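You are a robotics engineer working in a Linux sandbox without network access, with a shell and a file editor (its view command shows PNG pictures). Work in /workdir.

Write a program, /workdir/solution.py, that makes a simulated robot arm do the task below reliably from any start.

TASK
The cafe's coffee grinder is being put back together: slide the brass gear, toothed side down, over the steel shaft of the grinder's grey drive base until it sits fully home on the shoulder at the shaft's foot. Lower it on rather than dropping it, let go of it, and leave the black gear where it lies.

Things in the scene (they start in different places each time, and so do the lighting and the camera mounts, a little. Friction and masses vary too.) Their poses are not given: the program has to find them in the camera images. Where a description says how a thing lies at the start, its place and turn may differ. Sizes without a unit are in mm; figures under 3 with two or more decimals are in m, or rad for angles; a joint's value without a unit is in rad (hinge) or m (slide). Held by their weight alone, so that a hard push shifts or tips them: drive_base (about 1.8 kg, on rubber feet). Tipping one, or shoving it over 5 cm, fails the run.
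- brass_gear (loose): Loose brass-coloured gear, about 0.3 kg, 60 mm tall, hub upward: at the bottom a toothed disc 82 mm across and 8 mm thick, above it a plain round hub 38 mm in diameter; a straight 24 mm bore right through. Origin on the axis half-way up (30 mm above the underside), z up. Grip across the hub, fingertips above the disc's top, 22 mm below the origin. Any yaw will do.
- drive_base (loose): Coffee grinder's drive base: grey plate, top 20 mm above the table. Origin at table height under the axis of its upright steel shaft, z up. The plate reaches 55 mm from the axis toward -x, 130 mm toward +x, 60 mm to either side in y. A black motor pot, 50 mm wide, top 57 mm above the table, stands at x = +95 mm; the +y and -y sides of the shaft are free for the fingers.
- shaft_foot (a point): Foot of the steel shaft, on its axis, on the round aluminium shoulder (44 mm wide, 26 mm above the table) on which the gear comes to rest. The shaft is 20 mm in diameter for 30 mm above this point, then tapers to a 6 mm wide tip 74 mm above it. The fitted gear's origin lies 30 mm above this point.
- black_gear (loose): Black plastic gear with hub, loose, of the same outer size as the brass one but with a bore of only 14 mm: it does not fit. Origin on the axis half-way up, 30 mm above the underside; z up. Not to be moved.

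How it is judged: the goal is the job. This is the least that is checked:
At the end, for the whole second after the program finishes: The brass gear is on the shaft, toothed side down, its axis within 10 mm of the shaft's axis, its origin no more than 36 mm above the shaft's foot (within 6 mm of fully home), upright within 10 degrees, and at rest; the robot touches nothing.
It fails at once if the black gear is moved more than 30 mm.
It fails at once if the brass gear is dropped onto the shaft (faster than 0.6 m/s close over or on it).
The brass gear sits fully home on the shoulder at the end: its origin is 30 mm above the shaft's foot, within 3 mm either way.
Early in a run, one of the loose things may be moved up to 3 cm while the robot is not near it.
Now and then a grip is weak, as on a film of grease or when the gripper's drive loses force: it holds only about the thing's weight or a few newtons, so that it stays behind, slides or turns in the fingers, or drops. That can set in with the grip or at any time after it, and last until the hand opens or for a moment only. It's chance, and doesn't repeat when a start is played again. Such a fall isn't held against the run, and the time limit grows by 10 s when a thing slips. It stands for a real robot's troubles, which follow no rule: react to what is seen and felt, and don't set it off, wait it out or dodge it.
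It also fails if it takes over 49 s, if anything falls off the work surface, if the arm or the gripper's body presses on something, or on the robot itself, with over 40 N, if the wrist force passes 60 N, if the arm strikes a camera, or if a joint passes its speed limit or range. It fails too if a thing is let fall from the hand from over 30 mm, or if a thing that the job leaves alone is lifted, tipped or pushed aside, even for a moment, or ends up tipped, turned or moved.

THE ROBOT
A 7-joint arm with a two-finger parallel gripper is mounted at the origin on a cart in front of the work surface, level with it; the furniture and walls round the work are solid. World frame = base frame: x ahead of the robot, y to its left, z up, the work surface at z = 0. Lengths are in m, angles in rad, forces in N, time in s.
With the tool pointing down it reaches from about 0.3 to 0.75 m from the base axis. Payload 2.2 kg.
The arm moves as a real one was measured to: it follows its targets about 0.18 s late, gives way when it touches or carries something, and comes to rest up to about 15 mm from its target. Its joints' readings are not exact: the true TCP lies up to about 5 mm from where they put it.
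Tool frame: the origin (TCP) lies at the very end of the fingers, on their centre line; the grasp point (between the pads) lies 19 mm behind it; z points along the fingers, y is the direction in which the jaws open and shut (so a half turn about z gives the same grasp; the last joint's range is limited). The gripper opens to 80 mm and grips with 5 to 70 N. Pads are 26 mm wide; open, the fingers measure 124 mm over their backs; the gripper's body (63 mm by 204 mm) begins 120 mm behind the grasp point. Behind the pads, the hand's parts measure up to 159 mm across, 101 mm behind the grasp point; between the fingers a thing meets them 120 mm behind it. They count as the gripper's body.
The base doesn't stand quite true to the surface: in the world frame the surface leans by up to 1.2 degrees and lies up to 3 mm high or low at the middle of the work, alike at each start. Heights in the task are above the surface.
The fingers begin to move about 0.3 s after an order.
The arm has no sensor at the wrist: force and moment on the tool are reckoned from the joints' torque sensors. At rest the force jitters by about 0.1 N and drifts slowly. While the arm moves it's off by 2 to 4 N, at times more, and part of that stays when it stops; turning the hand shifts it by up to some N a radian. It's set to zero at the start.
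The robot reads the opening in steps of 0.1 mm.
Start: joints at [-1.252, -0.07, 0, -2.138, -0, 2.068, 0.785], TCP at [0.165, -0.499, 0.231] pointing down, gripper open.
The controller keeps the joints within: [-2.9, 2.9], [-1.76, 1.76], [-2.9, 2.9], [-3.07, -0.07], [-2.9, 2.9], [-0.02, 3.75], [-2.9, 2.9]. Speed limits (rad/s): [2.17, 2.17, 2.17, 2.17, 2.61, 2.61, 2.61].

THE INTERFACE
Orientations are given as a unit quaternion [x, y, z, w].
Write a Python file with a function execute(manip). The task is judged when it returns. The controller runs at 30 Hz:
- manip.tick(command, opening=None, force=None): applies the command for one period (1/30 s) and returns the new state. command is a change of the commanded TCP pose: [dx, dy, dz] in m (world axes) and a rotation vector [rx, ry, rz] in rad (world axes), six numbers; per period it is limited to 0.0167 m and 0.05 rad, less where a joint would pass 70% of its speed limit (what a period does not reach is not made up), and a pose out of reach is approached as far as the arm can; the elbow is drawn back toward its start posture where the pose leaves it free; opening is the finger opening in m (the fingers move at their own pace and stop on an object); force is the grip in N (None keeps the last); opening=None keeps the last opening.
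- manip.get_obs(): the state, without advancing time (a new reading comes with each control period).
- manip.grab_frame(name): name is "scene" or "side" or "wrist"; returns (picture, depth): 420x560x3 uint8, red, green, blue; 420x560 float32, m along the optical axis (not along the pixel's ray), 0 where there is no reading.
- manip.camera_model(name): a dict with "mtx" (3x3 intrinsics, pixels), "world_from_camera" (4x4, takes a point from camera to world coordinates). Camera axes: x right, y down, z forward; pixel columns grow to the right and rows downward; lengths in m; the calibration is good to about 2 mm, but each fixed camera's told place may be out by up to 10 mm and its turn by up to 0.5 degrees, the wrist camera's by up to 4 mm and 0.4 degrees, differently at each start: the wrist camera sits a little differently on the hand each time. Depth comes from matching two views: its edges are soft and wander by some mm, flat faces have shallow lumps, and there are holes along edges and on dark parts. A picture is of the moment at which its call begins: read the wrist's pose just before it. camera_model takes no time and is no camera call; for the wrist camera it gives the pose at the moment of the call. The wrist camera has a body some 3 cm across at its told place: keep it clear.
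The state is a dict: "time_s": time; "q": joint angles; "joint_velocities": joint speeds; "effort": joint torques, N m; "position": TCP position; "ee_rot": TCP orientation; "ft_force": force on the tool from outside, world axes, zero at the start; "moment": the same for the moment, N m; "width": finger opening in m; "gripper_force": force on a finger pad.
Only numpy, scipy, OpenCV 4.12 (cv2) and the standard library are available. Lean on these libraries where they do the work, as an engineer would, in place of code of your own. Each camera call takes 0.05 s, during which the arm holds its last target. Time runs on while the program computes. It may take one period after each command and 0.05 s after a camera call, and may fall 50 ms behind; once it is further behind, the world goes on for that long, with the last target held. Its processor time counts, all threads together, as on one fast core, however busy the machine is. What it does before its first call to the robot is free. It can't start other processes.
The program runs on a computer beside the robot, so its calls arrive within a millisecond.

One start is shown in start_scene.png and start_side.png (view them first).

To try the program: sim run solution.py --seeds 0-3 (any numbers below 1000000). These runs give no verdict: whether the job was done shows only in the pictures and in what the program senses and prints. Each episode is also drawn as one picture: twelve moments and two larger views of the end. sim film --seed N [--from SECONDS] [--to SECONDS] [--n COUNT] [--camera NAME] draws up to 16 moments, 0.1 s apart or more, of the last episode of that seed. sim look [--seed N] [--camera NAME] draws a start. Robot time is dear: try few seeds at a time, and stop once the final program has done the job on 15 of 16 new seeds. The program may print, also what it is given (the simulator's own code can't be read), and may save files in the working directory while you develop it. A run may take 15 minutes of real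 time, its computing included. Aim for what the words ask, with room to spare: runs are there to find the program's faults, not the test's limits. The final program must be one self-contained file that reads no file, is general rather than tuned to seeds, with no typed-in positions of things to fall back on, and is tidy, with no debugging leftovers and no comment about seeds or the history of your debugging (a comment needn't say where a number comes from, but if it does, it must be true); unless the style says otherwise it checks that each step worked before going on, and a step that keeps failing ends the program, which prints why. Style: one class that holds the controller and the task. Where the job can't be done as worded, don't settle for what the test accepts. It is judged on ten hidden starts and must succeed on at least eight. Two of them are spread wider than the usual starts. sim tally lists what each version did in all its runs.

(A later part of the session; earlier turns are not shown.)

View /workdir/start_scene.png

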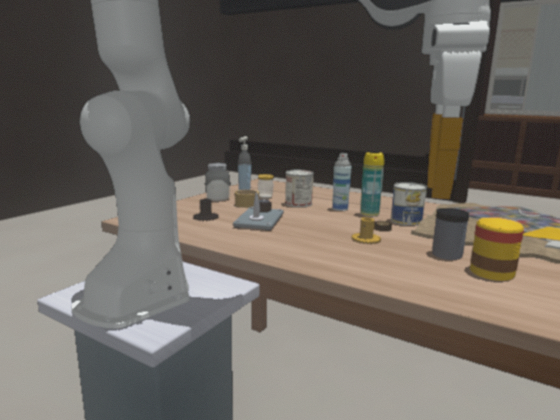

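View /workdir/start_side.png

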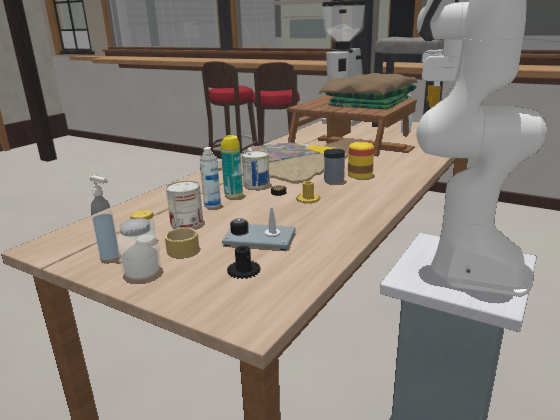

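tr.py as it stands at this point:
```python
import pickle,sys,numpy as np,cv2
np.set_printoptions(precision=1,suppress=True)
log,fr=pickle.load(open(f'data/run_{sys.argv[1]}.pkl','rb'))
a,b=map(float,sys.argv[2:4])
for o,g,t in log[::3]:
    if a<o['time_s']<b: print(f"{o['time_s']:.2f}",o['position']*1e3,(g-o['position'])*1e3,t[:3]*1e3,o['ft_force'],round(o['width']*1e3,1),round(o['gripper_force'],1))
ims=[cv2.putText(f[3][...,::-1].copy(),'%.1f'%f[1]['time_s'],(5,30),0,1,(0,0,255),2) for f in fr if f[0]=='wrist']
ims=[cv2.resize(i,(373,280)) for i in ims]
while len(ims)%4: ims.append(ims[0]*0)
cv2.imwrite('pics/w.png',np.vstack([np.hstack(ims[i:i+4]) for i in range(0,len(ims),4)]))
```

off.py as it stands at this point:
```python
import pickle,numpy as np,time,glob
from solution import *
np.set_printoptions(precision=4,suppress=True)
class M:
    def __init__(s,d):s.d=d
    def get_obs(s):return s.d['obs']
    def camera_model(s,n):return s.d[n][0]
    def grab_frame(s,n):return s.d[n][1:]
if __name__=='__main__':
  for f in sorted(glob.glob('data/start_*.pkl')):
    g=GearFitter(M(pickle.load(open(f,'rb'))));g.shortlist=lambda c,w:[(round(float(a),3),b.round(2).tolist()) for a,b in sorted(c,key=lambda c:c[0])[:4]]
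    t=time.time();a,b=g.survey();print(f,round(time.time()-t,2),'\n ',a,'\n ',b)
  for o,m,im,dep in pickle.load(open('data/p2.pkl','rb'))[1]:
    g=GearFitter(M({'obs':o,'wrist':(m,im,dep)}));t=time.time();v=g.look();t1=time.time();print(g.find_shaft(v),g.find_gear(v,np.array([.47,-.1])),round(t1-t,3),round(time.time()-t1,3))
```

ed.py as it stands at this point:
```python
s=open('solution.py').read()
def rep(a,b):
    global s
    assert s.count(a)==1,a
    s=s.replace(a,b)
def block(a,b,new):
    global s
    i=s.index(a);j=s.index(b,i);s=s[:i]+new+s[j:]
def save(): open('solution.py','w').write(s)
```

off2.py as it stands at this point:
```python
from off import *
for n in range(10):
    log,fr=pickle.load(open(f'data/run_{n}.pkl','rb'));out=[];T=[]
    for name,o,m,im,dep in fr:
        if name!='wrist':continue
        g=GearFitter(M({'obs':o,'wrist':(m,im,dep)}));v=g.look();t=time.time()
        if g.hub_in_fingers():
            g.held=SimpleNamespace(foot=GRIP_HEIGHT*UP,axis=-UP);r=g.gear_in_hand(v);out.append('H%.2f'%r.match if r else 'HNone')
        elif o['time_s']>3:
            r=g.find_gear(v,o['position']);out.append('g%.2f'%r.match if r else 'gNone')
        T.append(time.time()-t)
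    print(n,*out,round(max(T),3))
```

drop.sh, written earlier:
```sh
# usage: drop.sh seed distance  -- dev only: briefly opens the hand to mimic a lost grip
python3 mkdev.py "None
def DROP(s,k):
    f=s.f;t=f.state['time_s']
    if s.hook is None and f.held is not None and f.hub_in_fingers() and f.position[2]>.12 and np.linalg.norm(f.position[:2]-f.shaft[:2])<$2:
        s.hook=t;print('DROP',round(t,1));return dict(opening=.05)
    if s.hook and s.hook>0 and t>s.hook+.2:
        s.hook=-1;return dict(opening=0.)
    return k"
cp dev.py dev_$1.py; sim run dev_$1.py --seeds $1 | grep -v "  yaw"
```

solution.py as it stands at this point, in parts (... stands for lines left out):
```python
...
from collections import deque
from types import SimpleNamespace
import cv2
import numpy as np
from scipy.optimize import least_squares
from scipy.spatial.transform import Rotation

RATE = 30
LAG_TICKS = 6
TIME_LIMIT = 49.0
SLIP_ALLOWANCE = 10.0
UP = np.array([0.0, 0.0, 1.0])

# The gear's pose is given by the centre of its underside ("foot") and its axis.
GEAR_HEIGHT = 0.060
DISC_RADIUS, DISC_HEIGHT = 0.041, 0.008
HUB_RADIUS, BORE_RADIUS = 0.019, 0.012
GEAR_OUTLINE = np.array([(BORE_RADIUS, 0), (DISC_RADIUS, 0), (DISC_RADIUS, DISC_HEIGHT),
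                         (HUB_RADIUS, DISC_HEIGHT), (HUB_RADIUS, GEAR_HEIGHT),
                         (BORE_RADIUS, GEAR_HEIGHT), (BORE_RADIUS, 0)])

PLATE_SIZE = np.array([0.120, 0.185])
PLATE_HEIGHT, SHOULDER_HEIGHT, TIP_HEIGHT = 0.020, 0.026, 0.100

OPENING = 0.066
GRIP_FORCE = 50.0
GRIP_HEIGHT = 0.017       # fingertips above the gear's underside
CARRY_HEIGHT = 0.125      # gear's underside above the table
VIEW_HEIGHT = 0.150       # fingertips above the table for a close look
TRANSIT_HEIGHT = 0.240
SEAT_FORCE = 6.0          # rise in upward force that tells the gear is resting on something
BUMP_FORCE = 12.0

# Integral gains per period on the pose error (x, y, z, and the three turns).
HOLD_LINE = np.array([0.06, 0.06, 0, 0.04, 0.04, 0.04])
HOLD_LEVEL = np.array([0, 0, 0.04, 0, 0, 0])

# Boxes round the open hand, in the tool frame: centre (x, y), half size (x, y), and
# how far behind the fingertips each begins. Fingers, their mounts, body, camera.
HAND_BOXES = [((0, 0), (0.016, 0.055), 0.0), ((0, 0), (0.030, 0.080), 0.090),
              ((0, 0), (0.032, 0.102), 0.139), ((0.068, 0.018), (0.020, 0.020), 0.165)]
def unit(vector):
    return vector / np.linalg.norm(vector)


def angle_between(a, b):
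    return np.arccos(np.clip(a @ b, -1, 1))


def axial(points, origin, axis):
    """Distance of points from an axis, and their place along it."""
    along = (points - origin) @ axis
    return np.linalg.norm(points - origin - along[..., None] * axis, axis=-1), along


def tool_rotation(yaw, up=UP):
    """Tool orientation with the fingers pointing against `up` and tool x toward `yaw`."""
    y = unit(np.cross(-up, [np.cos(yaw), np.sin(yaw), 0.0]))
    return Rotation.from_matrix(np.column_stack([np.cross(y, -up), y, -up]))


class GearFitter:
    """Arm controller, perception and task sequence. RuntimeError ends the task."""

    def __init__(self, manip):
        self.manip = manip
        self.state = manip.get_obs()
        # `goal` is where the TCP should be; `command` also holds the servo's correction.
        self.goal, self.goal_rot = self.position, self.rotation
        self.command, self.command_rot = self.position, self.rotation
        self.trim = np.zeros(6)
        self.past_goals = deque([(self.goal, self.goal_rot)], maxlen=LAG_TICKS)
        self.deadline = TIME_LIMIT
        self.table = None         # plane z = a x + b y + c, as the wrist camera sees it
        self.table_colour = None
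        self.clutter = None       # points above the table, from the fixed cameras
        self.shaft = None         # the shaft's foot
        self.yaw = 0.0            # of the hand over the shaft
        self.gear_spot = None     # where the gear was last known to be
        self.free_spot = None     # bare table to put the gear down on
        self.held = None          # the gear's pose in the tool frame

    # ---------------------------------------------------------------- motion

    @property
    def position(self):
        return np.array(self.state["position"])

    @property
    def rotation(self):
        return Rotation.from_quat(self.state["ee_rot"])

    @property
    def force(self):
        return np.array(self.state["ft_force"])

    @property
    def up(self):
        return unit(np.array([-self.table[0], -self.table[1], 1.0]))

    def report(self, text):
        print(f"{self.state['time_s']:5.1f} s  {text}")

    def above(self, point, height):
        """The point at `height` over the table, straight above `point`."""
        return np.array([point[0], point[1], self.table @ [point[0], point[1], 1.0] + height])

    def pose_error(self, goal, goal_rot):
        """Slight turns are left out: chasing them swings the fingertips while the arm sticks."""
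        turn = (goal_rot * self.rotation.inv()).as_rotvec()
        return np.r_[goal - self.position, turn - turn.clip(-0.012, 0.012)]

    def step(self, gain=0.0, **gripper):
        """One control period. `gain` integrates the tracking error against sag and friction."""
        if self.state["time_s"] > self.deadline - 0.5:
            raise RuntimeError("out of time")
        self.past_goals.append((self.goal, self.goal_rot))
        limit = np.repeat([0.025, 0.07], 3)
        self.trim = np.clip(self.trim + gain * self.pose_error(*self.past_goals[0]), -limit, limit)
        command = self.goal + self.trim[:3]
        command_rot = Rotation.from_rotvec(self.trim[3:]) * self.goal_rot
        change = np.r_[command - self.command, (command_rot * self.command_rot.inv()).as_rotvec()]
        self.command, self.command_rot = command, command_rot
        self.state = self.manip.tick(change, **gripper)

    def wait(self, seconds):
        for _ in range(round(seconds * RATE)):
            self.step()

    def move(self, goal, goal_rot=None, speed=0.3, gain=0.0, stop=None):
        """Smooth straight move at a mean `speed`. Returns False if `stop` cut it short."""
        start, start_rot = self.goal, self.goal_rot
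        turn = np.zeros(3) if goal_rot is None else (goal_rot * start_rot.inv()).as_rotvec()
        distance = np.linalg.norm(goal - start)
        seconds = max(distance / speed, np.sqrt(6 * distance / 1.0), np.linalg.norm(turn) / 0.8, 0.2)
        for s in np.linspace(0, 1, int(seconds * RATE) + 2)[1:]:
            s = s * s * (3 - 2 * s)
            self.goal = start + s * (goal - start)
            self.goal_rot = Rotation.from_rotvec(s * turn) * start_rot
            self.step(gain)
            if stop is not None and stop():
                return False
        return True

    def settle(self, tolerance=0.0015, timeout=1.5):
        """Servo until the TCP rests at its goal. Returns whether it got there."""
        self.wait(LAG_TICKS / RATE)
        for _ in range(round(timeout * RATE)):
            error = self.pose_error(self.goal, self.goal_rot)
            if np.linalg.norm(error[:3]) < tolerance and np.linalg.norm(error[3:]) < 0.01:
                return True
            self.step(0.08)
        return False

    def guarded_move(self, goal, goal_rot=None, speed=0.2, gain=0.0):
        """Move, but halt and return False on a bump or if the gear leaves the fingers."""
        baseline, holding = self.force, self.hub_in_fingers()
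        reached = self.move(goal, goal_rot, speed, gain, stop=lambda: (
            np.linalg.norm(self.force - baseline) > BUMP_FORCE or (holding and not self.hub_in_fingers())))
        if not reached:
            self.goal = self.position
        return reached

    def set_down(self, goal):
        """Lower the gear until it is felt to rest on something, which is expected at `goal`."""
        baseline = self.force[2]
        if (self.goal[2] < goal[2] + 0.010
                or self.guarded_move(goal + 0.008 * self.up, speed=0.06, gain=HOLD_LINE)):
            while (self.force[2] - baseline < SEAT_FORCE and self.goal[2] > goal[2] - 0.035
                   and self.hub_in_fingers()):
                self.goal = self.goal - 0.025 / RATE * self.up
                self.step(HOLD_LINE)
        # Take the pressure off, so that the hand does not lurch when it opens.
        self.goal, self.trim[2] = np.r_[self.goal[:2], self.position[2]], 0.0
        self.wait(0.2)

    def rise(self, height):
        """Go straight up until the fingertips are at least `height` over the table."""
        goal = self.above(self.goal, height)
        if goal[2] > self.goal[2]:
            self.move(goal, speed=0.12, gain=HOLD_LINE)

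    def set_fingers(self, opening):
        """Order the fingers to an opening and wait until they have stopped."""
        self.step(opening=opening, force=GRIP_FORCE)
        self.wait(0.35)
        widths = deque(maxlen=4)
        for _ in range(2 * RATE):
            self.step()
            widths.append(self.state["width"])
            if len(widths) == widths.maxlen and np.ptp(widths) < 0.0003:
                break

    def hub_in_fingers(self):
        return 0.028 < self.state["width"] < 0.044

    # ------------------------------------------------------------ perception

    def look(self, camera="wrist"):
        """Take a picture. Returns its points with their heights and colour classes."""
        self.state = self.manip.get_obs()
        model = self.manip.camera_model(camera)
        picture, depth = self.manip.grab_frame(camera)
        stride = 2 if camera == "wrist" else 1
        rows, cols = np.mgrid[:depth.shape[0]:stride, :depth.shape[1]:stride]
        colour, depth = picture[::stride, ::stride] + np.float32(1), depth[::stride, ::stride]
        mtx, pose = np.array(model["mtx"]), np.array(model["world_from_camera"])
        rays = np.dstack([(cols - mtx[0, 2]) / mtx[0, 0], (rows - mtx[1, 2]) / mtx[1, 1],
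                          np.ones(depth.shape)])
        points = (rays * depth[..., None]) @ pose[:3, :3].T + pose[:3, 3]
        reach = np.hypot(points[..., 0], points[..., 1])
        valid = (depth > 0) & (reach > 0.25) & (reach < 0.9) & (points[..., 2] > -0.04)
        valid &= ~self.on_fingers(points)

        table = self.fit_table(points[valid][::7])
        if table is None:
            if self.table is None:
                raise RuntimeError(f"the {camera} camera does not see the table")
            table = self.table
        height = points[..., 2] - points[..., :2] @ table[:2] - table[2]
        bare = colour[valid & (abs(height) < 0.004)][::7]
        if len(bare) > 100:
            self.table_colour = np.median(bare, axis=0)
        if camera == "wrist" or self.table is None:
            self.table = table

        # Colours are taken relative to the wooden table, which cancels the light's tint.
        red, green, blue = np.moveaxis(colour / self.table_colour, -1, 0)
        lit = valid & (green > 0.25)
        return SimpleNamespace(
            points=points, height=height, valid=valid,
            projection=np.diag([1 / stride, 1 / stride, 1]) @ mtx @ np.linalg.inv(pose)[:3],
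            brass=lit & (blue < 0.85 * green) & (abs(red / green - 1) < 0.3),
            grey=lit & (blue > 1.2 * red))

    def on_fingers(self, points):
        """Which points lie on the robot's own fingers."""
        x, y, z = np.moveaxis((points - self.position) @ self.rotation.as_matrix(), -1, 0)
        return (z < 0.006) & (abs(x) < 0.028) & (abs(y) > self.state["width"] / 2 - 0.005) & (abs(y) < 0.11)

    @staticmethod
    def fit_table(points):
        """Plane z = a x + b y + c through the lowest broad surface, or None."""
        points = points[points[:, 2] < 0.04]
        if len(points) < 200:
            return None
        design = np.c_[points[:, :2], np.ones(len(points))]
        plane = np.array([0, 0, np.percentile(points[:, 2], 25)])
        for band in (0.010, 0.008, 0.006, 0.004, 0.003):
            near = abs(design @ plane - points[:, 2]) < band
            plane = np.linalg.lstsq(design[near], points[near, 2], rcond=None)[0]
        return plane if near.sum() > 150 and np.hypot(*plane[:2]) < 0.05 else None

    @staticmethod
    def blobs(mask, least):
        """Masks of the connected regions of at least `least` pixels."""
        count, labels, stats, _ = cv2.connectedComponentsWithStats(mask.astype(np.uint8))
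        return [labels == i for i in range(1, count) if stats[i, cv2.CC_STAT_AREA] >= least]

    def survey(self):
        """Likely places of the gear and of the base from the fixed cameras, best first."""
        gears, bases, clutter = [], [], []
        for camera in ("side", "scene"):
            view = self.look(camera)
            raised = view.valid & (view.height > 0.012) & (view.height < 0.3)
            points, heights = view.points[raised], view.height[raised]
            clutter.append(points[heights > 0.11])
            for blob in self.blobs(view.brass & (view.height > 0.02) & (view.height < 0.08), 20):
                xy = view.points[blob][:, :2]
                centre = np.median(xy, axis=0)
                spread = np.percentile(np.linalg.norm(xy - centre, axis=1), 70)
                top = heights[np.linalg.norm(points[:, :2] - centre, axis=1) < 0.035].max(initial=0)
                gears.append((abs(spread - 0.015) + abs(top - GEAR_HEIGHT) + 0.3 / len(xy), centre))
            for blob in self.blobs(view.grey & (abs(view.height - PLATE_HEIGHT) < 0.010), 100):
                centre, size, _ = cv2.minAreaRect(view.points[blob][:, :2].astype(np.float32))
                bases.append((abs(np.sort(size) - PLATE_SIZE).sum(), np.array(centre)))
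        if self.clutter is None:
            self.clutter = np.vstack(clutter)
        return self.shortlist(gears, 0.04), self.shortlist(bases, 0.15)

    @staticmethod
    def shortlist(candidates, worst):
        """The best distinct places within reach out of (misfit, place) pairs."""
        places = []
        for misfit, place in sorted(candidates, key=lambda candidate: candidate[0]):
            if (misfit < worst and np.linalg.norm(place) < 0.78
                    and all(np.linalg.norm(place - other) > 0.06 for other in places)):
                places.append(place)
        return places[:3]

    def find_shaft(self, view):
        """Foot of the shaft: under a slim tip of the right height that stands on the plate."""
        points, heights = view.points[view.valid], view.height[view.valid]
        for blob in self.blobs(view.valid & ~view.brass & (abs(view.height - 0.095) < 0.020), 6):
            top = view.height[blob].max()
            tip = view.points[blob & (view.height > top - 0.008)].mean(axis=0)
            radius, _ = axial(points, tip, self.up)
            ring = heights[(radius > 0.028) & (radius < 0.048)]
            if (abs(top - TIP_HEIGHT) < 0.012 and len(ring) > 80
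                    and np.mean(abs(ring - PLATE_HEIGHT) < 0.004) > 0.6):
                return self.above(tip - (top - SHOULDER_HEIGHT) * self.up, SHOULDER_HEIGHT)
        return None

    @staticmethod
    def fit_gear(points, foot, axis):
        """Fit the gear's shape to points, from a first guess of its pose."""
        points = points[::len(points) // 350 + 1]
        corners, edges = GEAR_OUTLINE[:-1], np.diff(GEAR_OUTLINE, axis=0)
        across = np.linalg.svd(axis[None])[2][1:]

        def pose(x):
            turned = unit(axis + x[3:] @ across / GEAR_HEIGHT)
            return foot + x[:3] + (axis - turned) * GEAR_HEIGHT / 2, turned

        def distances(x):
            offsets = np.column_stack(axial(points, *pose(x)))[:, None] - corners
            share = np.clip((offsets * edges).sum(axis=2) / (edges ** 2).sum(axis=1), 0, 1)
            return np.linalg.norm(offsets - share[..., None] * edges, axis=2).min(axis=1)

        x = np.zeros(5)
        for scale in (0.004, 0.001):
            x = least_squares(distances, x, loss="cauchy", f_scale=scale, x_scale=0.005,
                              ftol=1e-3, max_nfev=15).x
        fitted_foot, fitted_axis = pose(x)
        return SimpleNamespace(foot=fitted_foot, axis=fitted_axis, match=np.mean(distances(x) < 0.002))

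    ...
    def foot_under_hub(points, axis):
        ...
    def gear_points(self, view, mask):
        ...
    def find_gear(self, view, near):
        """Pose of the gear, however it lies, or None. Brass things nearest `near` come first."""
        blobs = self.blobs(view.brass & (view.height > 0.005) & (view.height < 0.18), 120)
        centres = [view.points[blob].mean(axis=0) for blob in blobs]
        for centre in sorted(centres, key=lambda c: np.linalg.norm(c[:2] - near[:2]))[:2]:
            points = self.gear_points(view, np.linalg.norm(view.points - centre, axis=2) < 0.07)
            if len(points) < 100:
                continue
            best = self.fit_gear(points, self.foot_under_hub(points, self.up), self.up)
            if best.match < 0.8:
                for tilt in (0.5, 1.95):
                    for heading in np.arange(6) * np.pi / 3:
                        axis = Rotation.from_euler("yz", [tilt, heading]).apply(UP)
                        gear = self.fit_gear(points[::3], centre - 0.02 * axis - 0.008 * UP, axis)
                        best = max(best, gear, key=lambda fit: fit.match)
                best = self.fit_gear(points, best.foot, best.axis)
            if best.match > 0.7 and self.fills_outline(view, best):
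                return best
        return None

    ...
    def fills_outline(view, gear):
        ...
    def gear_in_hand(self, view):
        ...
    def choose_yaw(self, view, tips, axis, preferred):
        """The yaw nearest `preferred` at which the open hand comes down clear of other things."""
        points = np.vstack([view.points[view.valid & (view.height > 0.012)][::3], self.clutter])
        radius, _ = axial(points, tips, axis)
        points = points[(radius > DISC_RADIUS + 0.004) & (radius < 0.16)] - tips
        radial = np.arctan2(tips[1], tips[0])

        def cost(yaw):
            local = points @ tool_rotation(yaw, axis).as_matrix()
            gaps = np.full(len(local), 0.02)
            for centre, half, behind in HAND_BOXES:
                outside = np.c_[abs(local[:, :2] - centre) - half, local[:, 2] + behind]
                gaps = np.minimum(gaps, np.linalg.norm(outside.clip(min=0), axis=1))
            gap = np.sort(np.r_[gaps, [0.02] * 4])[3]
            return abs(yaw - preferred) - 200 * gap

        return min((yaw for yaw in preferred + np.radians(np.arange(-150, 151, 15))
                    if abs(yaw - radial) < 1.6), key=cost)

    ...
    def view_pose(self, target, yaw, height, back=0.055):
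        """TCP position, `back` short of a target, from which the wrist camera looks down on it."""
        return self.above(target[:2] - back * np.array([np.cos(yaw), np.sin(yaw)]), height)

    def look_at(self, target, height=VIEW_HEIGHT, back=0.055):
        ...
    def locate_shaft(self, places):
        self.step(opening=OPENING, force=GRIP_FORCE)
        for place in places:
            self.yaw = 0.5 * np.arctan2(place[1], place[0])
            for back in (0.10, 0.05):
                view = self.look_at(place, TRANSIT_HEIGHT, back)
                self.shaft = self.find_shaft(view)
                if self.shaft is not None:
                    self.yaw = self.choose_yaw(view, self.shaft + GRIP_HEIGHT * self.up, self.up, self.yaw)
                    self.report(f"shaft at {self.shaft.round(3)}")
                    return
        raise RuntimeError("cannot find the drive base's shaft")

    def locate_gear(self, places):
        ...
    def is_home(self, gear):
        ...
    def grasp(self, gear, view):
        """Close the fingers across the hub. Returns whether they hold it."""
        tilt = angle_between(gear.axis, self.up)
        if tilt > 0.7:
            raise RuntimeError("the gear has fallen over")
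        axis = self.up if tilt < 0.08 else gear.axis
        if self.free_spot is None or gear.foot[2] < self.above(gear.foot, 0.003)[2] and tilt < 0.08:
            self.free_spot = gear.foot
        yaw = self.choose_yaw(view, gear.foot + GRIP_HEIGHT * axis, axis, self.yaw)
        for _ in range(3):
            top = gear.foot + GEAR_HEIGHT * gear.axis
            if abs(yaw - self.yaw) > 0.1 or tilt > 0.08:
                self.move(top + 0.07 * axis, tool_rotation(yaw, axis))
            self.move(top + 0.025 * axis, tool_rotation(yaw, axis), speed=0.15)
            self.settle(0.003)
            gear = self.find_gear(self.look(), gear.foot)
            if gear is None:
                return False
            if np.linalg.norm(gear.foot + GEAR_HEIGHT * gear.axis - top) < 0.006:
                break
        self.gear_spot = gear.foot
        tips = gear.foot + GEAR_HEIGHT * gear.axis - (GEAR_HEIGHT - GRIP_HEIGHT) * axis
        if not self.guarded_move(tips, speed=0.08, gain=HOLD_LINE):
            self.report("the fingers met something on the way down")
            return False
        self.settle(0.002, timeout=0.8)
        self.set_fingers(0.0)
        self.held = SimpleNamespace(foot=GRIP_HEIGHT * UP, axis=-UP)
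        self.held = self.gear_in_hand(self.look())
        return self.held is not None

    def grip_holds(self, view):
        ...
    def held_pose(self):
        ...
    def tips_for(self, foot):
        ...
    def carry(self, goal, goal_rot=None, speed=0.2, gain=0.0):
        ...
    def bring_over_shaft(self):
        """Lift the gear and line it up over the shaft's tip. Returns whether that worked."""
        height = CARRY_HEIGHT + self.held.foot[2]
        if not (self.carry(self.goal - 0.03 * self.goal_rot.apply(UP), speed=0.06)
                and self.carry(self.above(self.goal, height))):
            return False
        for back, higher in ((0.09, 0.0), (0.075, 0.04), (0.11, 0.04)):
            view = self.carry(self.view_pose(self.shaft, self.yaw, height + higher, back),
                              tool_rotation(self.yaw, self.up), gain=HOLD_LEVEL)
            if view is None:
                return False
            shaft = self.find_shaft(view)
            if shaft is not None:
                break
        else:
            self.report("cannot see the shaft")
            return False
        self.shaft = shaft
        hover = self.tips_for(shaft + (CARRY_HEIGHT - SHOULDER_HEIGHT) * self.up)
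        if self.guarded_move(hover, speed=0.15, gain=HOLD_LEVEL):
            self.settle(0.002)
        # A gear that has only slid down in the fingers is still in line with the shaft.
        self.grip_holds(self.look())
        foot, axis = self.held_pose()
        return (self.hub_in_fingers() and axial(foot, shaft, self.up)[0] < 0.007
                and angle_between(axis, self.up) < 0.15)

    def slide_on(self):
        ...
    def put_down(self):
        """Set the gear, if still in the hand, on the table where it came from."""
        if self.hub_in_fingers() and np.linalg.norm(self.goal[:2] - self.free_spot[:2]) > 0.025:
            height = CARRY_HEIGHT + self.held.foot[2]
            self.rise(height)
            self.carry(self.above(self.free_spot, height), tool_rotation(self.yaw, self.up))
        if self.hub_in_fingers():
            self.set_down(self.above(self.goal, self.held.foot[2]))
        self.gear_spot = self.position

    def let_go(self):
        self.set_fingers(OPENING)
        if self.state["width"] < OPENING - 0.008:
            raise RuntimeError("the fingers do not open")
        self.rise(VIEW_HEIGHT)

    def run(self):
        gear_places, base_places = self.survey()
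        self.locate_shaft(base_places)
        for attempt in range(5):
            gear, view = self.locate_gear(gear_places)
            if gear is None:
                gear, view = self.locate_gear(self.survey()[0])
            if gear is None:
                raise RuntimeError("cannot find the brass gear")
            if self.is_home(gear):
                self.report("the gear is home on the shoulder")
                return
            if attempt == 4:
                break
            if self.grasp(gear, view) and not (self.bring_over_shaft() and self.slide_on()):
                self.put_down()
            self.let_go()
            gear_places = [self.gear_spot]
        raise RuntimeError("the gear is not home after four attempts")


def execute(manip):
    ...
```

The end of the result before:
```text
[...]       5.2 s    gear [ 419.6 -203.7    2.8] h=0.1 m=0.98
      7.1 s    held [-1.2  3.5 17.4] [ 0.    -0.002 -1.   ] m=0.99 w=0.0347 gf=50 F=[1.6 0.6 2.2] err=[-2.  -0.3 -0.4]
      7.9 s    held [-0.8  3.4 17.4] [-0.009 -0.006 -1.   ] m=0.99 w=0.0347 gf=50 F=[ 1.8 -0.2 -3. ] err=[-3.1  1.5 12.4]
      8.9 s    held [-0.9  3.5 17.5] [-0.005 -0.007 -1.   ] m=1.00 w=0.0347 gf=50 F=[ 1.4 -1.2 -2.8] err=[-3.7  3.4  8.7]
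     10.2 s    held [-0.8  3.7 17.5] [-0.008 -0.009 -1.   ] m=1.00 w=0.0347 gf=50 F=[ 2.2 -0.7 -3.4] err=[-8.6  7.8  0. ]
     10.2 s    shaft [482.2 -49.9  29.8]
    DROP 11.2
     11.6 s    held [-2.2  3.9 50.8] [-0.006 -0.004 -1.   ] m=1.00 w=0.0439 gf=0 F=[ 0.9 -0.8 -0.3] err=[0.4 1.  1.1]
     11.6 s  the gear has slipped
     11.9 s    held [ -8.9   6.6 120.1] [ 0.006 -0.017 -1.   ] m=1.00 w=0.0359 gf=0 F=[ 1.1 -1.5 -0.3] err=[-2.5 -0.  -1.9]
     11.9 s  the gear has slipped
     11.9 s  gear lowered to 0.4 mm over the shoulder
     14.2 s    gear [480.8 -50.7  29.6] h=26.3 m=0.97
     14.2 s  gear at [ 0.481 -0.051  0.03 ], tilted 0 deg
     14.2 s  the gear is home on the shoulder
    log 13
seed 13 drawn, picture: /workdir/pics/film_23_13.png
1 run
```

```bash
cd /workdir; sim film --seed 10 --from 10.4 --to 12.6 --n 16 --camera side; python3 tr.py 10 10 13; ls -t pics | head -3
```

View /workdir/pics/w.png

```text
picture: /workdir/pics/part_0_10.png
10.03 [ 452.6 -223.4  132.9] [-15.5  53.9   7.9] [ 6.3 -1.5  4.9] [-0.7 -2.8 -3.9] 35.5 50.0
10.13 [ 453.9 -196.3  134.1] [-17.1  55.8   6.4] [ 6.3 -1.5  5.9] [ 0.  -2.7 -4.6] 35.5 50.0
10.23 [ 454.1 -167.1  135.7] [-17.6  55.8   4.6] [ 6.3 -1.5  6.6] [ 0.7 -2.3 -3.9] 35.5 50.0
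10.33 [ 453.5 -136.7  137.1] [-17.4  53.8   2.9] [ 6.3 -1.5  7.1] [ 0.3 -2.  -4.2] 35.5 50.0
10.43 [ 452.5 -106.6  138.1] [-16.6  49.8   1.6] [ 6.3 -1.5  7.5] [-0.4 -1.3 -4.4] 35.5 50.0
10.53 [451.  -78.  138.7] [-15.4  44.2   0.8] [ 6.3 -1.5  7.7] [ 0.2 -1.3 -4.7] 35.5 50.0
10.63 [449.4 -52.3 138.9] [-14.   37.1   0.4] [ 6.3 -1.5  7.8] [ 0.3 -1.4 -4. ] 35.5 50.0
10.73 [448.4 -30.7 139.5] [-13.1  28.5  -0.3] [ 6.3 -1.5  7.9] [ 0.3 -1.  -0.4] 41.7 0.0
10.83 [449.5 -14.6 142.5] [ -0.8 -10.1  -2.1] [ 6.3 -1.5  7.8] [-0.2 -0.7  1. ] 48.6 0.0
10.93 [450.6  -9.4 144.8] [ -1.9 -15.3  -4.4] [ 6.3 -1.5  7.8] [-0.8 -1.4  1.1] 43.7 0.0
11.08 [450.7 -14.3 145.3] [ -2.  -10.4  -4.6] [ 6.1 -3.1  7.8] [-1.  -1.8  0.4] 29.3 0.0
11.18 [450.6 -17.3 145.4] [-2.  -7.5 -4. ] [ 5.7 -4.8  7.8] [-0.4 -1.2  0.6] 19.4 0.0
11.28 [450.6 -19.4 145.5] [-1.9 -5.8 -3.8] [ 5.5 -5.6  7.8] [-0.8 -1.2  0.1] 9.3 0.0
11.38 [450.6 -20.8 145.7] [ -2.2 -11.8  -3.9] [ 5.5 -5.6  7.8] [-0.5 -0.8 -0.1] 1.6 0.0
11.48 [450.5 -23.2 145.8] [ -2.7 -24.1  -3.9] [ 5.5 -5.6  7.8] [-0.2 -0.5  0.4] 0.5 0.0
11.58 [450.2 -30.1 146.1] [ -3.2 -38.   -4. ] [ 5.5 -5.6  7.8] [ 0.5 -0.2 -0. ] 0.5 0.0
11.68 [449.3 -43.3 146.5] [ -3.2 -49.9  -4.2] [ 5.5 -5.6  7.8] [ 0.2  0.  -0.3] 0.5 0.0
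11.78 [447.1 -63.6 146.9] [ -2.1 -57.9  -4.3] [ 5.5 -5.6  7.8] [ 0.8  0.5 -0.9] 0.5 0.0
11.88 [443.9 -89.4 148.2] [ -0.  -61.8  -5.3] [ 5.5 -5.6  7.8] [-0.3  0.2  0. ] 0.5 0.0
11.98 [ 441.1 -118.2  150.5] [  1.7 -62.6  -7.3] [ 5.5 -5.6  7.8] [ 0.6  0.3 -1. ] 0.5 0.0
12.08 [ 439.  -147.7  152.6] [  2.7 -61.3  -9.2] [ 5.5 -5.6  7.8] [ 0.8 -0.3  0.6] 0.5 0.0
12.18 [ 437.4 -176.5  153.7] [  3.3 -57.7 -10.1] [ 5.5 -5.6  7.8] [-0.2 -1.4 -0.3] 0.5 0.0
12.28 [ 436.5 -203.5  154.1] [  3.5 -51.5 -10.3] [ 5.5 -5.6  7.8] [ 0.3 -2.2 -1.2] 0.5 0.0
12.38 [ 435.9 -227.5  153.8] [  3.5 -42.2  -9.8] [ 5.5 -5.6  7.8] [ 0.6 -2.4  1.1] 0.5 0.0
12.48 [ 435.7 -247.2  153.1] [  3.4 -29.8  -9.1] [ 5.5 -5.6  7.8] [-0.1 -1.8  0.1] 0.5 0.0
12.58 [ 435.8 -260.6  152.1] [  3.3 -17.   -8.1] [ 5.5 -5.6  7.8] [-0.5 -1.7 -0. ] 0.5 0.0
12.68 [ 436.4 -266.6  151.2] [  2.7 -11.   -7.2] [ 5.5 -5.6  7.8] [-0.  -1.4 -0. ] 0.5 0.0
12.83 [ 437.5 -267.9  150.7] [ 1.6 -9.7 -6.7] [ 5.5 -5.6  7.8] [-0.  -1.   0.3] 0.5 0.0
12.93 [ 437.6 -267.9  150.9] [ 1.5 -9.6 -6.9] [ 5.5 -5.6  7.8] [ 0.  -0.9  0.4] 0.5 0.0
w.png
part_0_10.png
film_23_13.png
```

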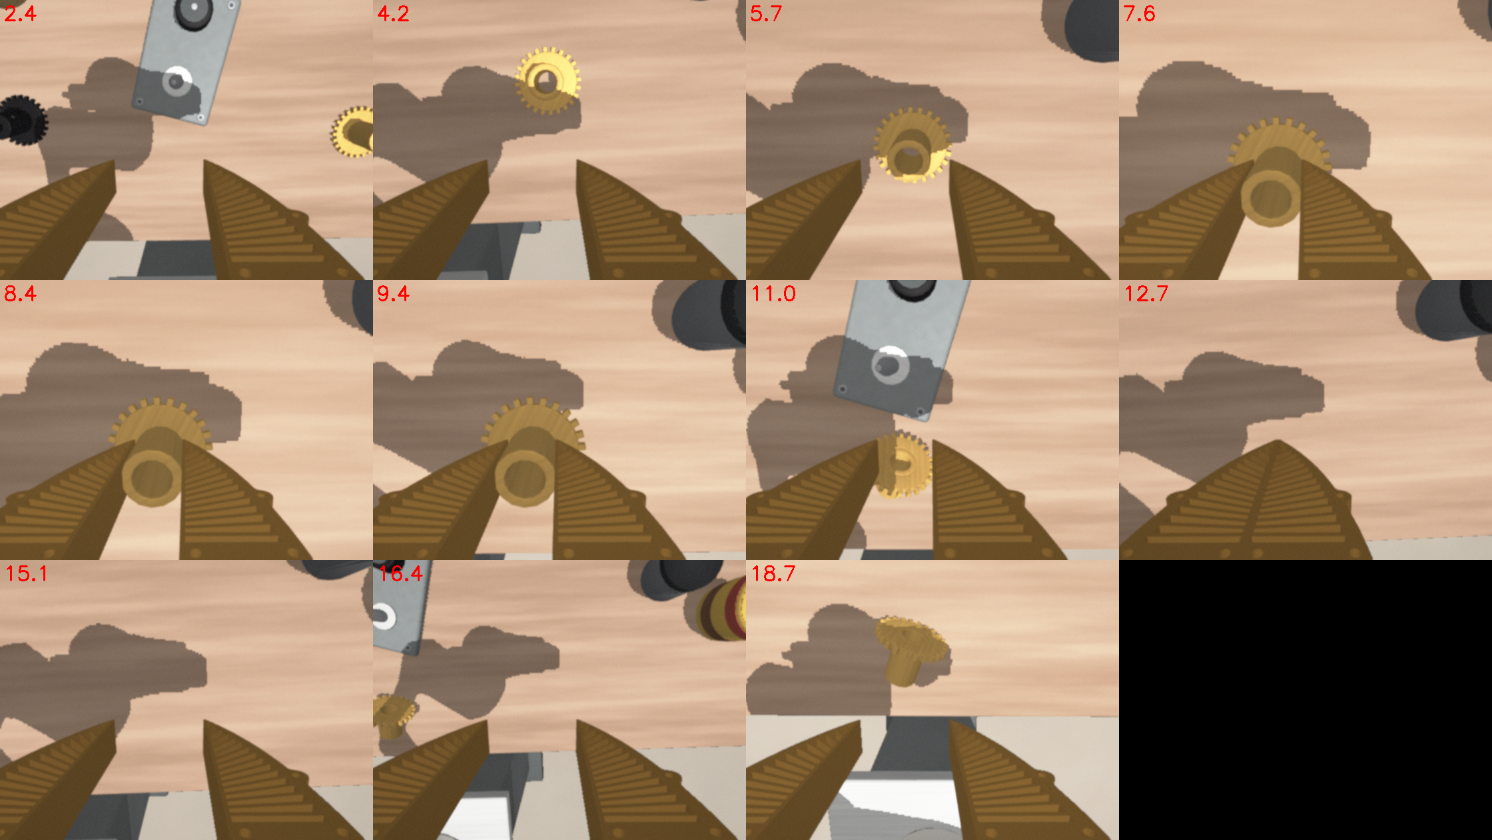

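```bash
cd /workdir; cat > off4.py <<'E'
from off import *
log,fr=pickle.load(open('data/run_10.pkl','rb'))
name,o,m,im,dep=fr[-1]
g=GearFitter(M({'obs':o,'wrist':(m,im,dep)}));v=g.look()
P=g.gear_points(v,np.linalg.norm(v.points-[.34,.02,.03],axis=2)<.08);c=P.mean(0);print(len(P),c)
for h in np.arange(12)*np.pi/6:
    ax=Rotation.from_euler('yz',[1.97,h]).apply(UP)
    r=g.fit_gear(P[::3],g.above(c-.022*ax,.040),ax);print(round(np.degrees(h)),r.foot,r.axis,round(r.match,2),g.fills_outline(v,r))
print(g.find_gear(v,c))
E
python3 off4.py
```

```text
1289 [0.3399 0.0288 0.045 ]
0 [0.3263 0.03   0.0551] [ 0.7004  0.087  -0.7084] 0.37 False
30 [0.3226 0.0267 0.057 ] [ 0.7803  0.2898 -0.5543] 0.44 False
60 [0.3231 0.0253 0.0567] [ 0.7437  0.3806 -0.5496] 0.41 False
90 [0.3221 0.0191 0.05  ] [ 0.7041  0.6212 -0.344 ] 0.37 True
120 [0.3535 0.0174 0.0408] [-0.7917  0.4415 -0.4222] 0.74 True
150 [0.3538 0.0174 0.0399] [-0.8015  0.4437 -0.401 ] 0.73 True
180 [0.357  0.0285 0.0407] [-0.8909  0.1511 -0.4284] 0.7 True
210 [0.3566 0.0276 0.0398] [-0.8958  0.173  -0.4095] 0.67 True
240 [0.3364 0.0464 0.0395] [ 0.0886 -0.9952 -0.0418] 0.38 False
270 [0.3375 0.0455 0.0552] [ 0.3215 -0.8635 -0.3886] 0.34 False
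300 [0.3339 0.0392 0.0585] [ 0.553  -0.5975 -0.5806] 0.4 False
330 [0.3281 0.0312 0.0634] [ 0.7022 -0.2555 -0.6645] 0.45 False
namespace(foot=array([0.3514, 0.0217, 0.0488]), axis=array([-0.7713,  0.4244, -0.4743]), match=np.float64(0.7120743034055728))
```

```bash
cd /workdir; cat >> off4.py <<'E'
I=np.zeros((1000,1500,3),np.uint8)
for k,h in enumerate((2.6,3.1)):
    ax=Rotation.from_euler('yz',[1.97,h]).apply(UP);r=g.fit_gear(P,g.above(c-.022*ax,.040),ax)
    for i in range(4): r=g.fit_gear(P,r.foot,r.axis);print(r)
    rr_,a=axial(P,r.foot,r.axis)
    for l,rr,aa in zip(P-c,rr_,a):
        col=cv2.applyColorMap(np.uint8([[np.clip((l[2]+.045)/.085*255,0,255)]]),cv2.COLORMAP_TURBO)[0,0].tolist()
        cv2.circle(I,(int(300-l[1]*6000),int(400-l[0]*6000)),2,col,-1);cv2.circle(I,(int(700+400*k+rr*7000),int(600-aa*7000)),1,col,-1)
    cv2.polylines(I,[np.int32(np.c_[700+400*k+GEAR_OUTLINE[:,0]*7000,600-GEAR_OUTLINE[:,1]*7000])],0,(255,255,255))
cv2.imwrite('pics/w.png',I[:800])
E
python3 off4.py | tail -8
```

View /workdir/pics/w.png

```text
namespace(foot=array([0.3536, 0.0176, 0.0406]), axis=array([-0.7936,  0.4394, -0.4209]), match=np.float64(0.739938080495356))
namespace(foot=array([0.3536, 0.0176, 0.0406]), axis=array([-0.7935,  0.4394, -0.4212]), match=np.float64(0.739938080495356))
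namespace(foot=array([0.3536, 0.0176, 0.0406]), axis=array([-0.7935,  0.4394, -0.4212]), match=np.float64(0.739938080495356))
namespace(foot=array([0.3536, 0.0176, 0.0406]), axis=array([-0.7935,  0.4394, -0.4212]), match=np.float64(0.739938080495356))
namespace(foot=array([0.3572, 0.0287, 0.0413]), axis=array([-0.886 ,  0.1448, -0.4406]), match=np.float64(0.739938080495356))
namespace(foot=array([0.3572, 0.0287, 0.0413]), axis=array([-0.8853,  0.1452, -0.4417]), match=np.float64(0.739938080495356))
namespace(foot=array([0.3572, 0.0287, 0.0413]), axis=array([-0.8853,  0.1452, -0.4417]), match=np.float64(0.739938080495356))
namespace(foot=array([0.3572, 0.0287, 0.0413]), axis=array([-0.8853,  0.1452, -0.4417]), match=np.float64(0.739938080495356))
```

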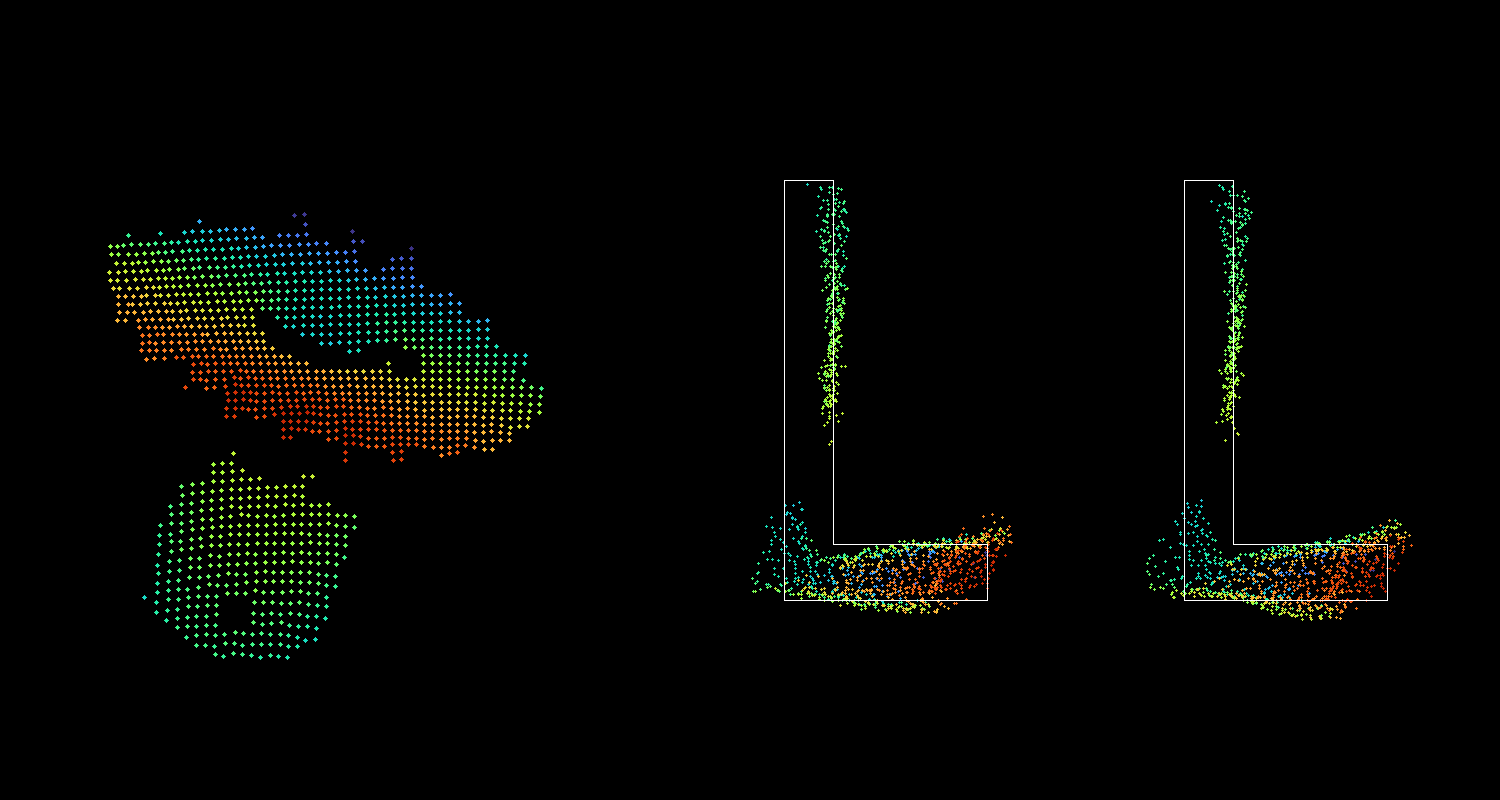

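```bash
cd /workdir; python3 - <<'E'
from ed import *
import ed,re
rep('''    def fit_gear(points, foot, axis):
        """Fit the gear's shape to points, from a first guess of its pose."""''','''    def fit_gear(points, eye, foot, axis):
        """Fit the gear's shape to points seen from `eye`, from a first guess of its pose."""''')
rep('''        corners, edges = GEAR_OUTLINE[:-1], np.diff(GEAR_OUTLINE, axis=0)
''','''        hidden_face = 0 if (eye - foot) @ axis > 0 else 2
        corners = np.delete(GEAR_OUTLINE[:-1], hidden_face, axis=0)
        edges = np.delete(np.diff(GEAR_OUTLINE, axis=0), hidden_face, axis=0)
''')
ed.s=re.sub(r'self\.fit_gear\((points(?:\[::3\])?), ',r'self.fit_gear(\1, view.eye, ',ed.s)
rep("points=points, height=height, valid=valid,","points=points, height=height, valid=valid, eye=pose[:3, 3],")
rep('''            if best.match < 0.8:
                for tilt in (0.5, 1.95):''','''            if best.match < 0.85:
                for tilt in (0.5, FALLEN_TILT):''')
rep('''centre - 0.02 * axis - 0.008 * UP, axis)''','''centre - 0.02 * axis - 0.010 * UP, axis)''')
rep("\nPLATE_SIZE","FALLEN_TILT = 1.97        # rad, resting on the disc's rim and the hub's end\n\nPLATE_SIZE")
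rep("GRIP_FORCE = 50.0\n","GRIP_FORCE = 50.0\nPIVOT_FORCE = 6.0         # light enough to let the gear swing in the fingers\n")
rep("TRANSIT_HEIGHT = 0.240\n","TRANSIT_HEIGHT = 0.240\nSTAND_OFF = 0.105         # from the shaft, where the carried gear is clear of the plate\nMIN_REACH = 0.30\n")
rep("def set_fingers(self, opening):","def set_fingers(self, opening, force=GRIP_FORCE):")
rep("self.step(opening=opening, force=GRIP_FORCE)","self.step(opening=opening, force=force)")
rep('''    @staticmethod
    def fit_gear(''','''    def plate_heading(self, view):
        """Direction from the shaft along the plate's long side, as a yaw."""
        offsets = view.points[..., :2] - self.shaft[:2]
        plate = view.valid & (abs(view.height - PLATE_HEIGHT) < 0.003) & (np.linalg.norm(offsets, axis=2) < 0.15)
        (x, y), _, degrees = cv2.minAreaRect(offsets[max(self.blobs(plate, 1), key=np.sum)].astype(np.float32))
        sides = np.radians(degrees) + np.pi / 2 * np.arange(-2, 2)
        return max(sides, key=lambda yaw: x * np.cos(yaw) + y * np.sin(yaw))

    @staticmethod
    def fit_gear(''')
rep('''        return self.above(target[:2] - back * np.array([np.cos(yaw), np.sin(yaw)]), height)
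''','''        return self.above(within_reach(target[:2] - back * direction(yaw)), height)
''')
rep('''def axial(''','''def direction(yaw):
    return np.array([np.cos(yaw), np.sin(yaw)])


def bearing(point):
    return np.arctan2(point[1], point[0])


def within_reach(xy):
    return xy * max(1.0, MIN_REACH / np.linalg.norm(xy))


def axial(''')
rep("[np.cos(yaw), np.sin(yaw), 0.0]","np.r_[direction(yaw), 0.0]")
rep("key=lambda yaw: x * np.cos(yaw) + y * np.sin(yaw))","key=lambda yaw: direction(yaw) @ centre)")
rep("(x, y), _, degrees =","centre, _, degrees =")
rep("        radial = np.arctan2(tips[1], tips[0])\n","")
rep("if abs(yaw - radial) < 1.6","if abs(yaw - bearing(tips)) < 1.6")
rep("0.5 * np.arctan2(place[1], place[0])","0.5 * bearing(place)")
rep('''                    self.yaw = self.choose_yaw(view, self.shaft + GRIP_HEIGHT * self.up, self.up, self.yaw)
''','''                    along = np.clip(self.plate_heading(view), bearing(place) - 0.8, bearing(place) + 0.8)
                    self.yaw = self.choose_yaw(view, self.shaft + GRIP_HEIGHT * self.up, self.up, along)
''')
rep('''        if tilt > 0.7:
            raise RuntimeError("the gear has fallen over")
''','')
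rep('''        for back, higher in ((0.09, 0.0), (0.075, 0.04), (0.11, 0.04)):
''','''        # Go round the plate's corner: a gear that fell on its edge would topple.
        left = direction(self.yaw + np.pi / 2)
        aside = (self.goal - self.shaft)[:2] @ left
        if abs(aside) > STAND_OFF:
            corner = self.view_pose(self.shaft[:2] + np.sign(aside) * STAND_OFF * left, self.yaw, height, STAND_OFF)
            if not self.carry(corner, gain=HOLD_LEVEL):
                return False
        for back, higher in ((STAND_OFF, 0.0), (0.08, 0.04), (0.12, 0.06)):
''')
rep('''        """Set the gear, if still in the hand, on the table where it came from."""
''','''        """Set the gear, if still in the hand, on the table where it came from."""
        self.wait(0.3)
''')
rep('''    def let_go(self):''','''    def stand_up(self, gear):
        """Lift a fallen gear by the hub's end, tip it past its balance and set it down."""
        self.report("standing the gear up")
        heading, radial = bearing(gear.axis), bearing(gear.foot)
        yaw = radial + (heading - radial + np.pi / 2) % np.pi - np.pi / 2
        hinge = np.r_[direction(heading + np.pi / 2), 0.0]
        before, after = (Rotation.from_rotvec(lean * hinge) * tool_rotation(yaw, self.up) for lean in (0.25, -0.6))
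        tips = gear.foot + 0.050 * gear.axis + 0.011 * before.apply(UP)
        self.gear_spot = gear.foot
        self.move(tips - 0.10 * before.apply(UP), before)
        self.settle(0.003)
        if not self.guarded_move(tips, speed=0.07, gain=HOLD_LINE):
            return
        self.settle(0.002, timeout=0.8)
        self.set_fingers(0.0, PIVOT_FORCE)
        if self.hub_in_fingers():
            middle = gear.foot + 0.030 * gear.axis
            self.guarded_move(self.above(middle, 0.075), after, speed=0.04)
            self.step(force=GRIP_FORCE)
            self.wait(0.4)
            self.set_down(self.above(middle, 0.055))

    def let_go(self):''')
rep('''            if self.grasp(gear, view) and not (self.bring_over_shaft() and self.slide_on()):
''','''            tilt = angle_between(gear.axis, self.up)
            if tilt > FALLEN_TILT + 0.5:
                raise RuntimeError("the gear lies upside down")
            if tilt > 0.8:
                self.stand_up(gear)
            elif self.grasp(gear, view) and not (self.bring_over_shaft() and self.slide_on()):
''')
rep('''            if attempt == 4:
''','''            if attempt == ATTEMPTS:
''')
rep("for attempt in range(5):","for attempt in range(ATTEMPTS + 1):")
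rep('RuntimeError("the gear is not home after four attempts")','RuntimeError(f"the gear is not home after {ATTEMPTS} attempts")')
rep("UP = np.array","ATTEMPTS = 5\nUP = np.array")
save()
E
sed -i '/^I=/,$d; /^for h/,+2d' off4.py; python3 off4.py; python3 off2.py | head -4; bash drop.sh 14 0.085; bash drop.sh 15 0.1
```

```text
1289 [0.3399 0.0288 0.045 ]
namespace(foot=array([0.3531, 0.0237, 0.039 ]), axis=array([-0.8576,  0.3031, -0.4154]), match=np.float64(0.9721362229102167))
0 g0.97 g0.97 H0.99 H1.00 H1.00 H1.00 H1.00 H1.00 g0.97 0.015
1 g0.96 g0.99 H0.98 H0.99 H1.00 H1.00 H1.00 H0.99 g0.98 0.022
2 g0.97 g0.98 H0.97 H1.00 H1.00 H1.00 H1.00 H0.99 g0.99 0.021
3 g0.98 g0.97 H0.99 H0.99 H0.99 H0.99 H1.00 H0.98 g0.97 0.02
seed 14: stopped at 29.42 s: the arm or the gripper's body pressed on something with over 40 N (29.42 s, 0.33 s of it while the program computed)
  peaks (forces smoothed over 0.04 s; joint_speed as a share of its limit): {'wrist_N': 5.24, 'joint_speed': 0.64}
  printed:
      2.1 s    shaft [ 471.5 -135.6   28.1]
      2.1 s  shaft at [ 0.471 -0.136  0.028]
      3.9 s    gear [392.5 172.8   1.3] h=-0.0 m=0.95
      3.9 s  gear at [0.393 0.173 0.001], tilted 0 deg
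      5.2 s    gear [392.1 172.9   0.7] h=-0.2 m=0.98
      7.9 s    held [-2.7  1.9 18.3] [-0.006  0.005 -1.   ] m=0.98 w=0.0344 gf=50 F=[-1.4  0.1  2.1] err=[-2.4 -0.8 -1.5]
      8.7 s    held [-4.4  1.6 35.9] [ 0.008  0.011 -1.   ] m=0.98 w=0.0342 gf=19 F=[-0.4  0.8 -1.6] err=[-4.8  0.3 10.7]
      8.7 s  the gear has slipped
     14.1 s    gear [392.8 170.1   1.5] h=-0.2 m=0.96
     14.1 s  gear at [0.393 0.17  0.001], tilted 0 deg
     15.7 s    gear [391.6 169.4   0.9] h=-0.1 m=0.97
     18.4 s    held [-2.5  1.9 15.9] [-0.006  0.003 -1.   ] m=0.98 w=0.0336 gf=50 F=[-0.   0.1  0.9] err=[-1.6  0.1  1.1]
     19.2 s    held [-2.4  1.8 15.9] [-0.011  0.005 -1.   ] m=1.00 w=0.0336 gf=50 F=[ 0.4 -0.1 -4.5] err=[-2.6  0.2 11.8]
     20.2 s    held [-2.5  1.9 15.9] [-0.007  0.006 -1.   ] m=1.00 w=0.0336 gf=50 F=[-0.   0.4 -4.1] err=[ 1.6  2.8 10.1]
     21.5 s    held [-2.5  2.1 15.9] [-0.009  0.004 -1.   ] m=1.00 w=0.0336 gf=50 F=[ 0.9  0.  -4.2] err=[-5.   3.   0.7]
     22.6 s    held [-2.2  2.1 15.9] [-0.013  0.    -1.   ] m=1.00 w=0.0336 gf=50 F=[ 0.2  0.7 -4.6] err=[-5.   4.3 -0.3]
     22.6 s    shaft [ 457.3 -128.9   28.4]
    DROP 22.6
     23.1 s    held None w=0.0461 gf=0 F=[-0.9  1.  -0.2] err=[0. 0. 0.]
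     23.1 s  the gear has slipped
     25.6 s    gear [ 358.6 -138.1   41.8] h=40.6 m=0.98
     26.7 s    gear [ 358.2 -137.5   41.3] h=40.2 m=0.97
     26.7 s  gear at [ 0.358 -0.138  0.041], tilted 114 deg
     26.7 s  standing the gear up
    log 14
seed 14 drawn, picture: /workdir/pics/film_24_14.png
1 run
seed 15: ran (41.58 s)
  peaks (forces smoothed over 0.04 s; joint_speed as a share of its limit): {'wrist_N': 5.47, 'joint_speed': 0.39}
  printed:
      2.3 s    shaft [583.8 -66.6  31.4]
      2.3 s  shaft at [ 0.584 -0.067  0.031]
      4.0 s    gear [558.3 176.3   5.7] h=-0.2 m=0.95
      4.0 s  gear at [0.558 0.176 0.006], tilted 0 deg
      5.6 s    gear [557.1 174.5   5.4] h=-0.1 m=0.97
      8.2 s    held [-3.8 -3.  15.7] [ 0.002  0.012 -1.   ] m=0.98 w=0.0347 gf=50 F=[-1.9 -0.   2.6] err=[-3.   1.1  1.3]
      9.0 s    held [-3.7 -3.2 15.7] [ 0.001  0.015 -1.   ] m=1.00 w=0.0347 gf=50 F=[-1.3  0.1 -2.4] err=[-5.5  0.1 10.7]
     10.0 s    held [ 3.4 -0.6 15.8] [-0.004  0.008 -1.   ] m=0.90 w=0.0347 gf=50 F=[-1.9  0.3 -2.2] err=[-1.8  2.4  7.3]
     10.0 s  the gear has slipped
     16.1 s    gear [556.8 179.1   5.4] h=-0.3 m=0.97
     16.1 s  gear at [0.557 0.179 0.005], tilted 0 deg
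     17.6 s    gear [556.  178.5   5.5] h=-0.1 m=0.96
     19.5 s    held [-1.9 -3.  16.2] [ 0.003  0.012 -1.   ] m=0.99 w=0.0346 gf=50 F=[-2.5  0.5  1.7] err=[-1.4 -0.   0.9]
     20.3 s    held [-1.7 -3.  16.4] [-0.002  0.01  -1.   ] m=1.00 w=0.0346 gf=50 F=[-1.7  0.7 -3.3] err=[-4.7 -0.6 13.3]
     21.3 s    held [-1.6 -2.7 16.2] [-0.004  0.005 -1.   ] m=1.00 w=0.0346 gf=50 F=[-1.  -0.5 -1.9] err=[-5.8  0.5  8.9]
     22.4 s    held [-1.8 -3.  16.1] [-0.001  0.011 -1.   ] m=1.00 w=0.0346 gf=50 F=[-0.9 -0.9 -2.9] err=[-10.9   3.3   0.5]
    DROP 23.2
     23.5 s    held [-1.9 -2.6 16.2] [ 0.001  0.006 -1.   ] m=1.00 w=0.0346 gf=50 F=[-2.6 -0.1 -3.9] err=[-8.9  1.5 -0.8]
     23.5 s    shaft [586.4 -62.9  31.9]
     23.6 s    held None w=0.0455 gf=0 F=[-2.2 -0.1 -0. ] err=[0. 0. 0.]
     23.6 s  the gear has slipped
     26.3 s    gear [455.7 -54.5   4.6] h=-0.2 m=0.96
     26.3 s  gear at [ 0.456 -0.055  0.005], tilted 0 deg
     28.2 s    gear [456.1 -54.    4.2] h=-0.2 m=0.96
     30.9 s    held [-0.2 -2.7 15.1] [-0.002  0.005 -1.   ] m=0.98 w=0.0348 gf=50 F=[-2.1 -0.2  0.3] err=[ 0.4 -0.1  1.9]
     31.7 s    held [-0.2 -2.6 15.2] [-0.002  0.002 -1.   ] m=1.00 w=0.0336 gf=50 F=[-2.   0.1 -2.4] err=[-1.6 -0.2 10.3]
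     32.7 s    held [-0.1 -2.7 15.4] [-0.004  0.004 -1.   ] m=1.00 w=0.0336 gf=50 F=[-1.6  0.6 -2.5] err=[-3.1 -0.4  7.4]
     33.5 s    held [-0.2 -2.4 15.2] [-0.001 -0.001 -1.   ] m=1.00 w=0.0336 gf=50 F=[-1.5  1.8 -1.6] err=[ 4.  -0.1  1.2]
     33.5 s    shaft [586.4 -62.2  32. ]
     35.0 s    held [-0.2 -3.  15.4] [-0.001  0.003 -1.   ] m=1.00 w=0.0336 gf=50 F=[-1.6  0.2 -3.2] err=[ 0.1 -1.8  0.5]
     37.5 s    held [-0.7 -2.5 15.1] [ 0.002  0.    -1.   ] m=0.99 w=0.0336 gf=50 F=[-2.1  0.5  0.1] err=[-0.8  0.2  0.1]
     37.5 s  gear lowered to 0.4 mm over the shoulder
     40.2 s    gear [588.8 -64.   32.1] h=26.2 m=0.99
     40.2 s  gear at [ 0.589 -0.064  0.032], tilted 0 deg
     40.2 s  the gear is home on the shoulder
    log 15
seed 15 drawn, picture: /workdir/pics/film_25_15.png
1 run
```

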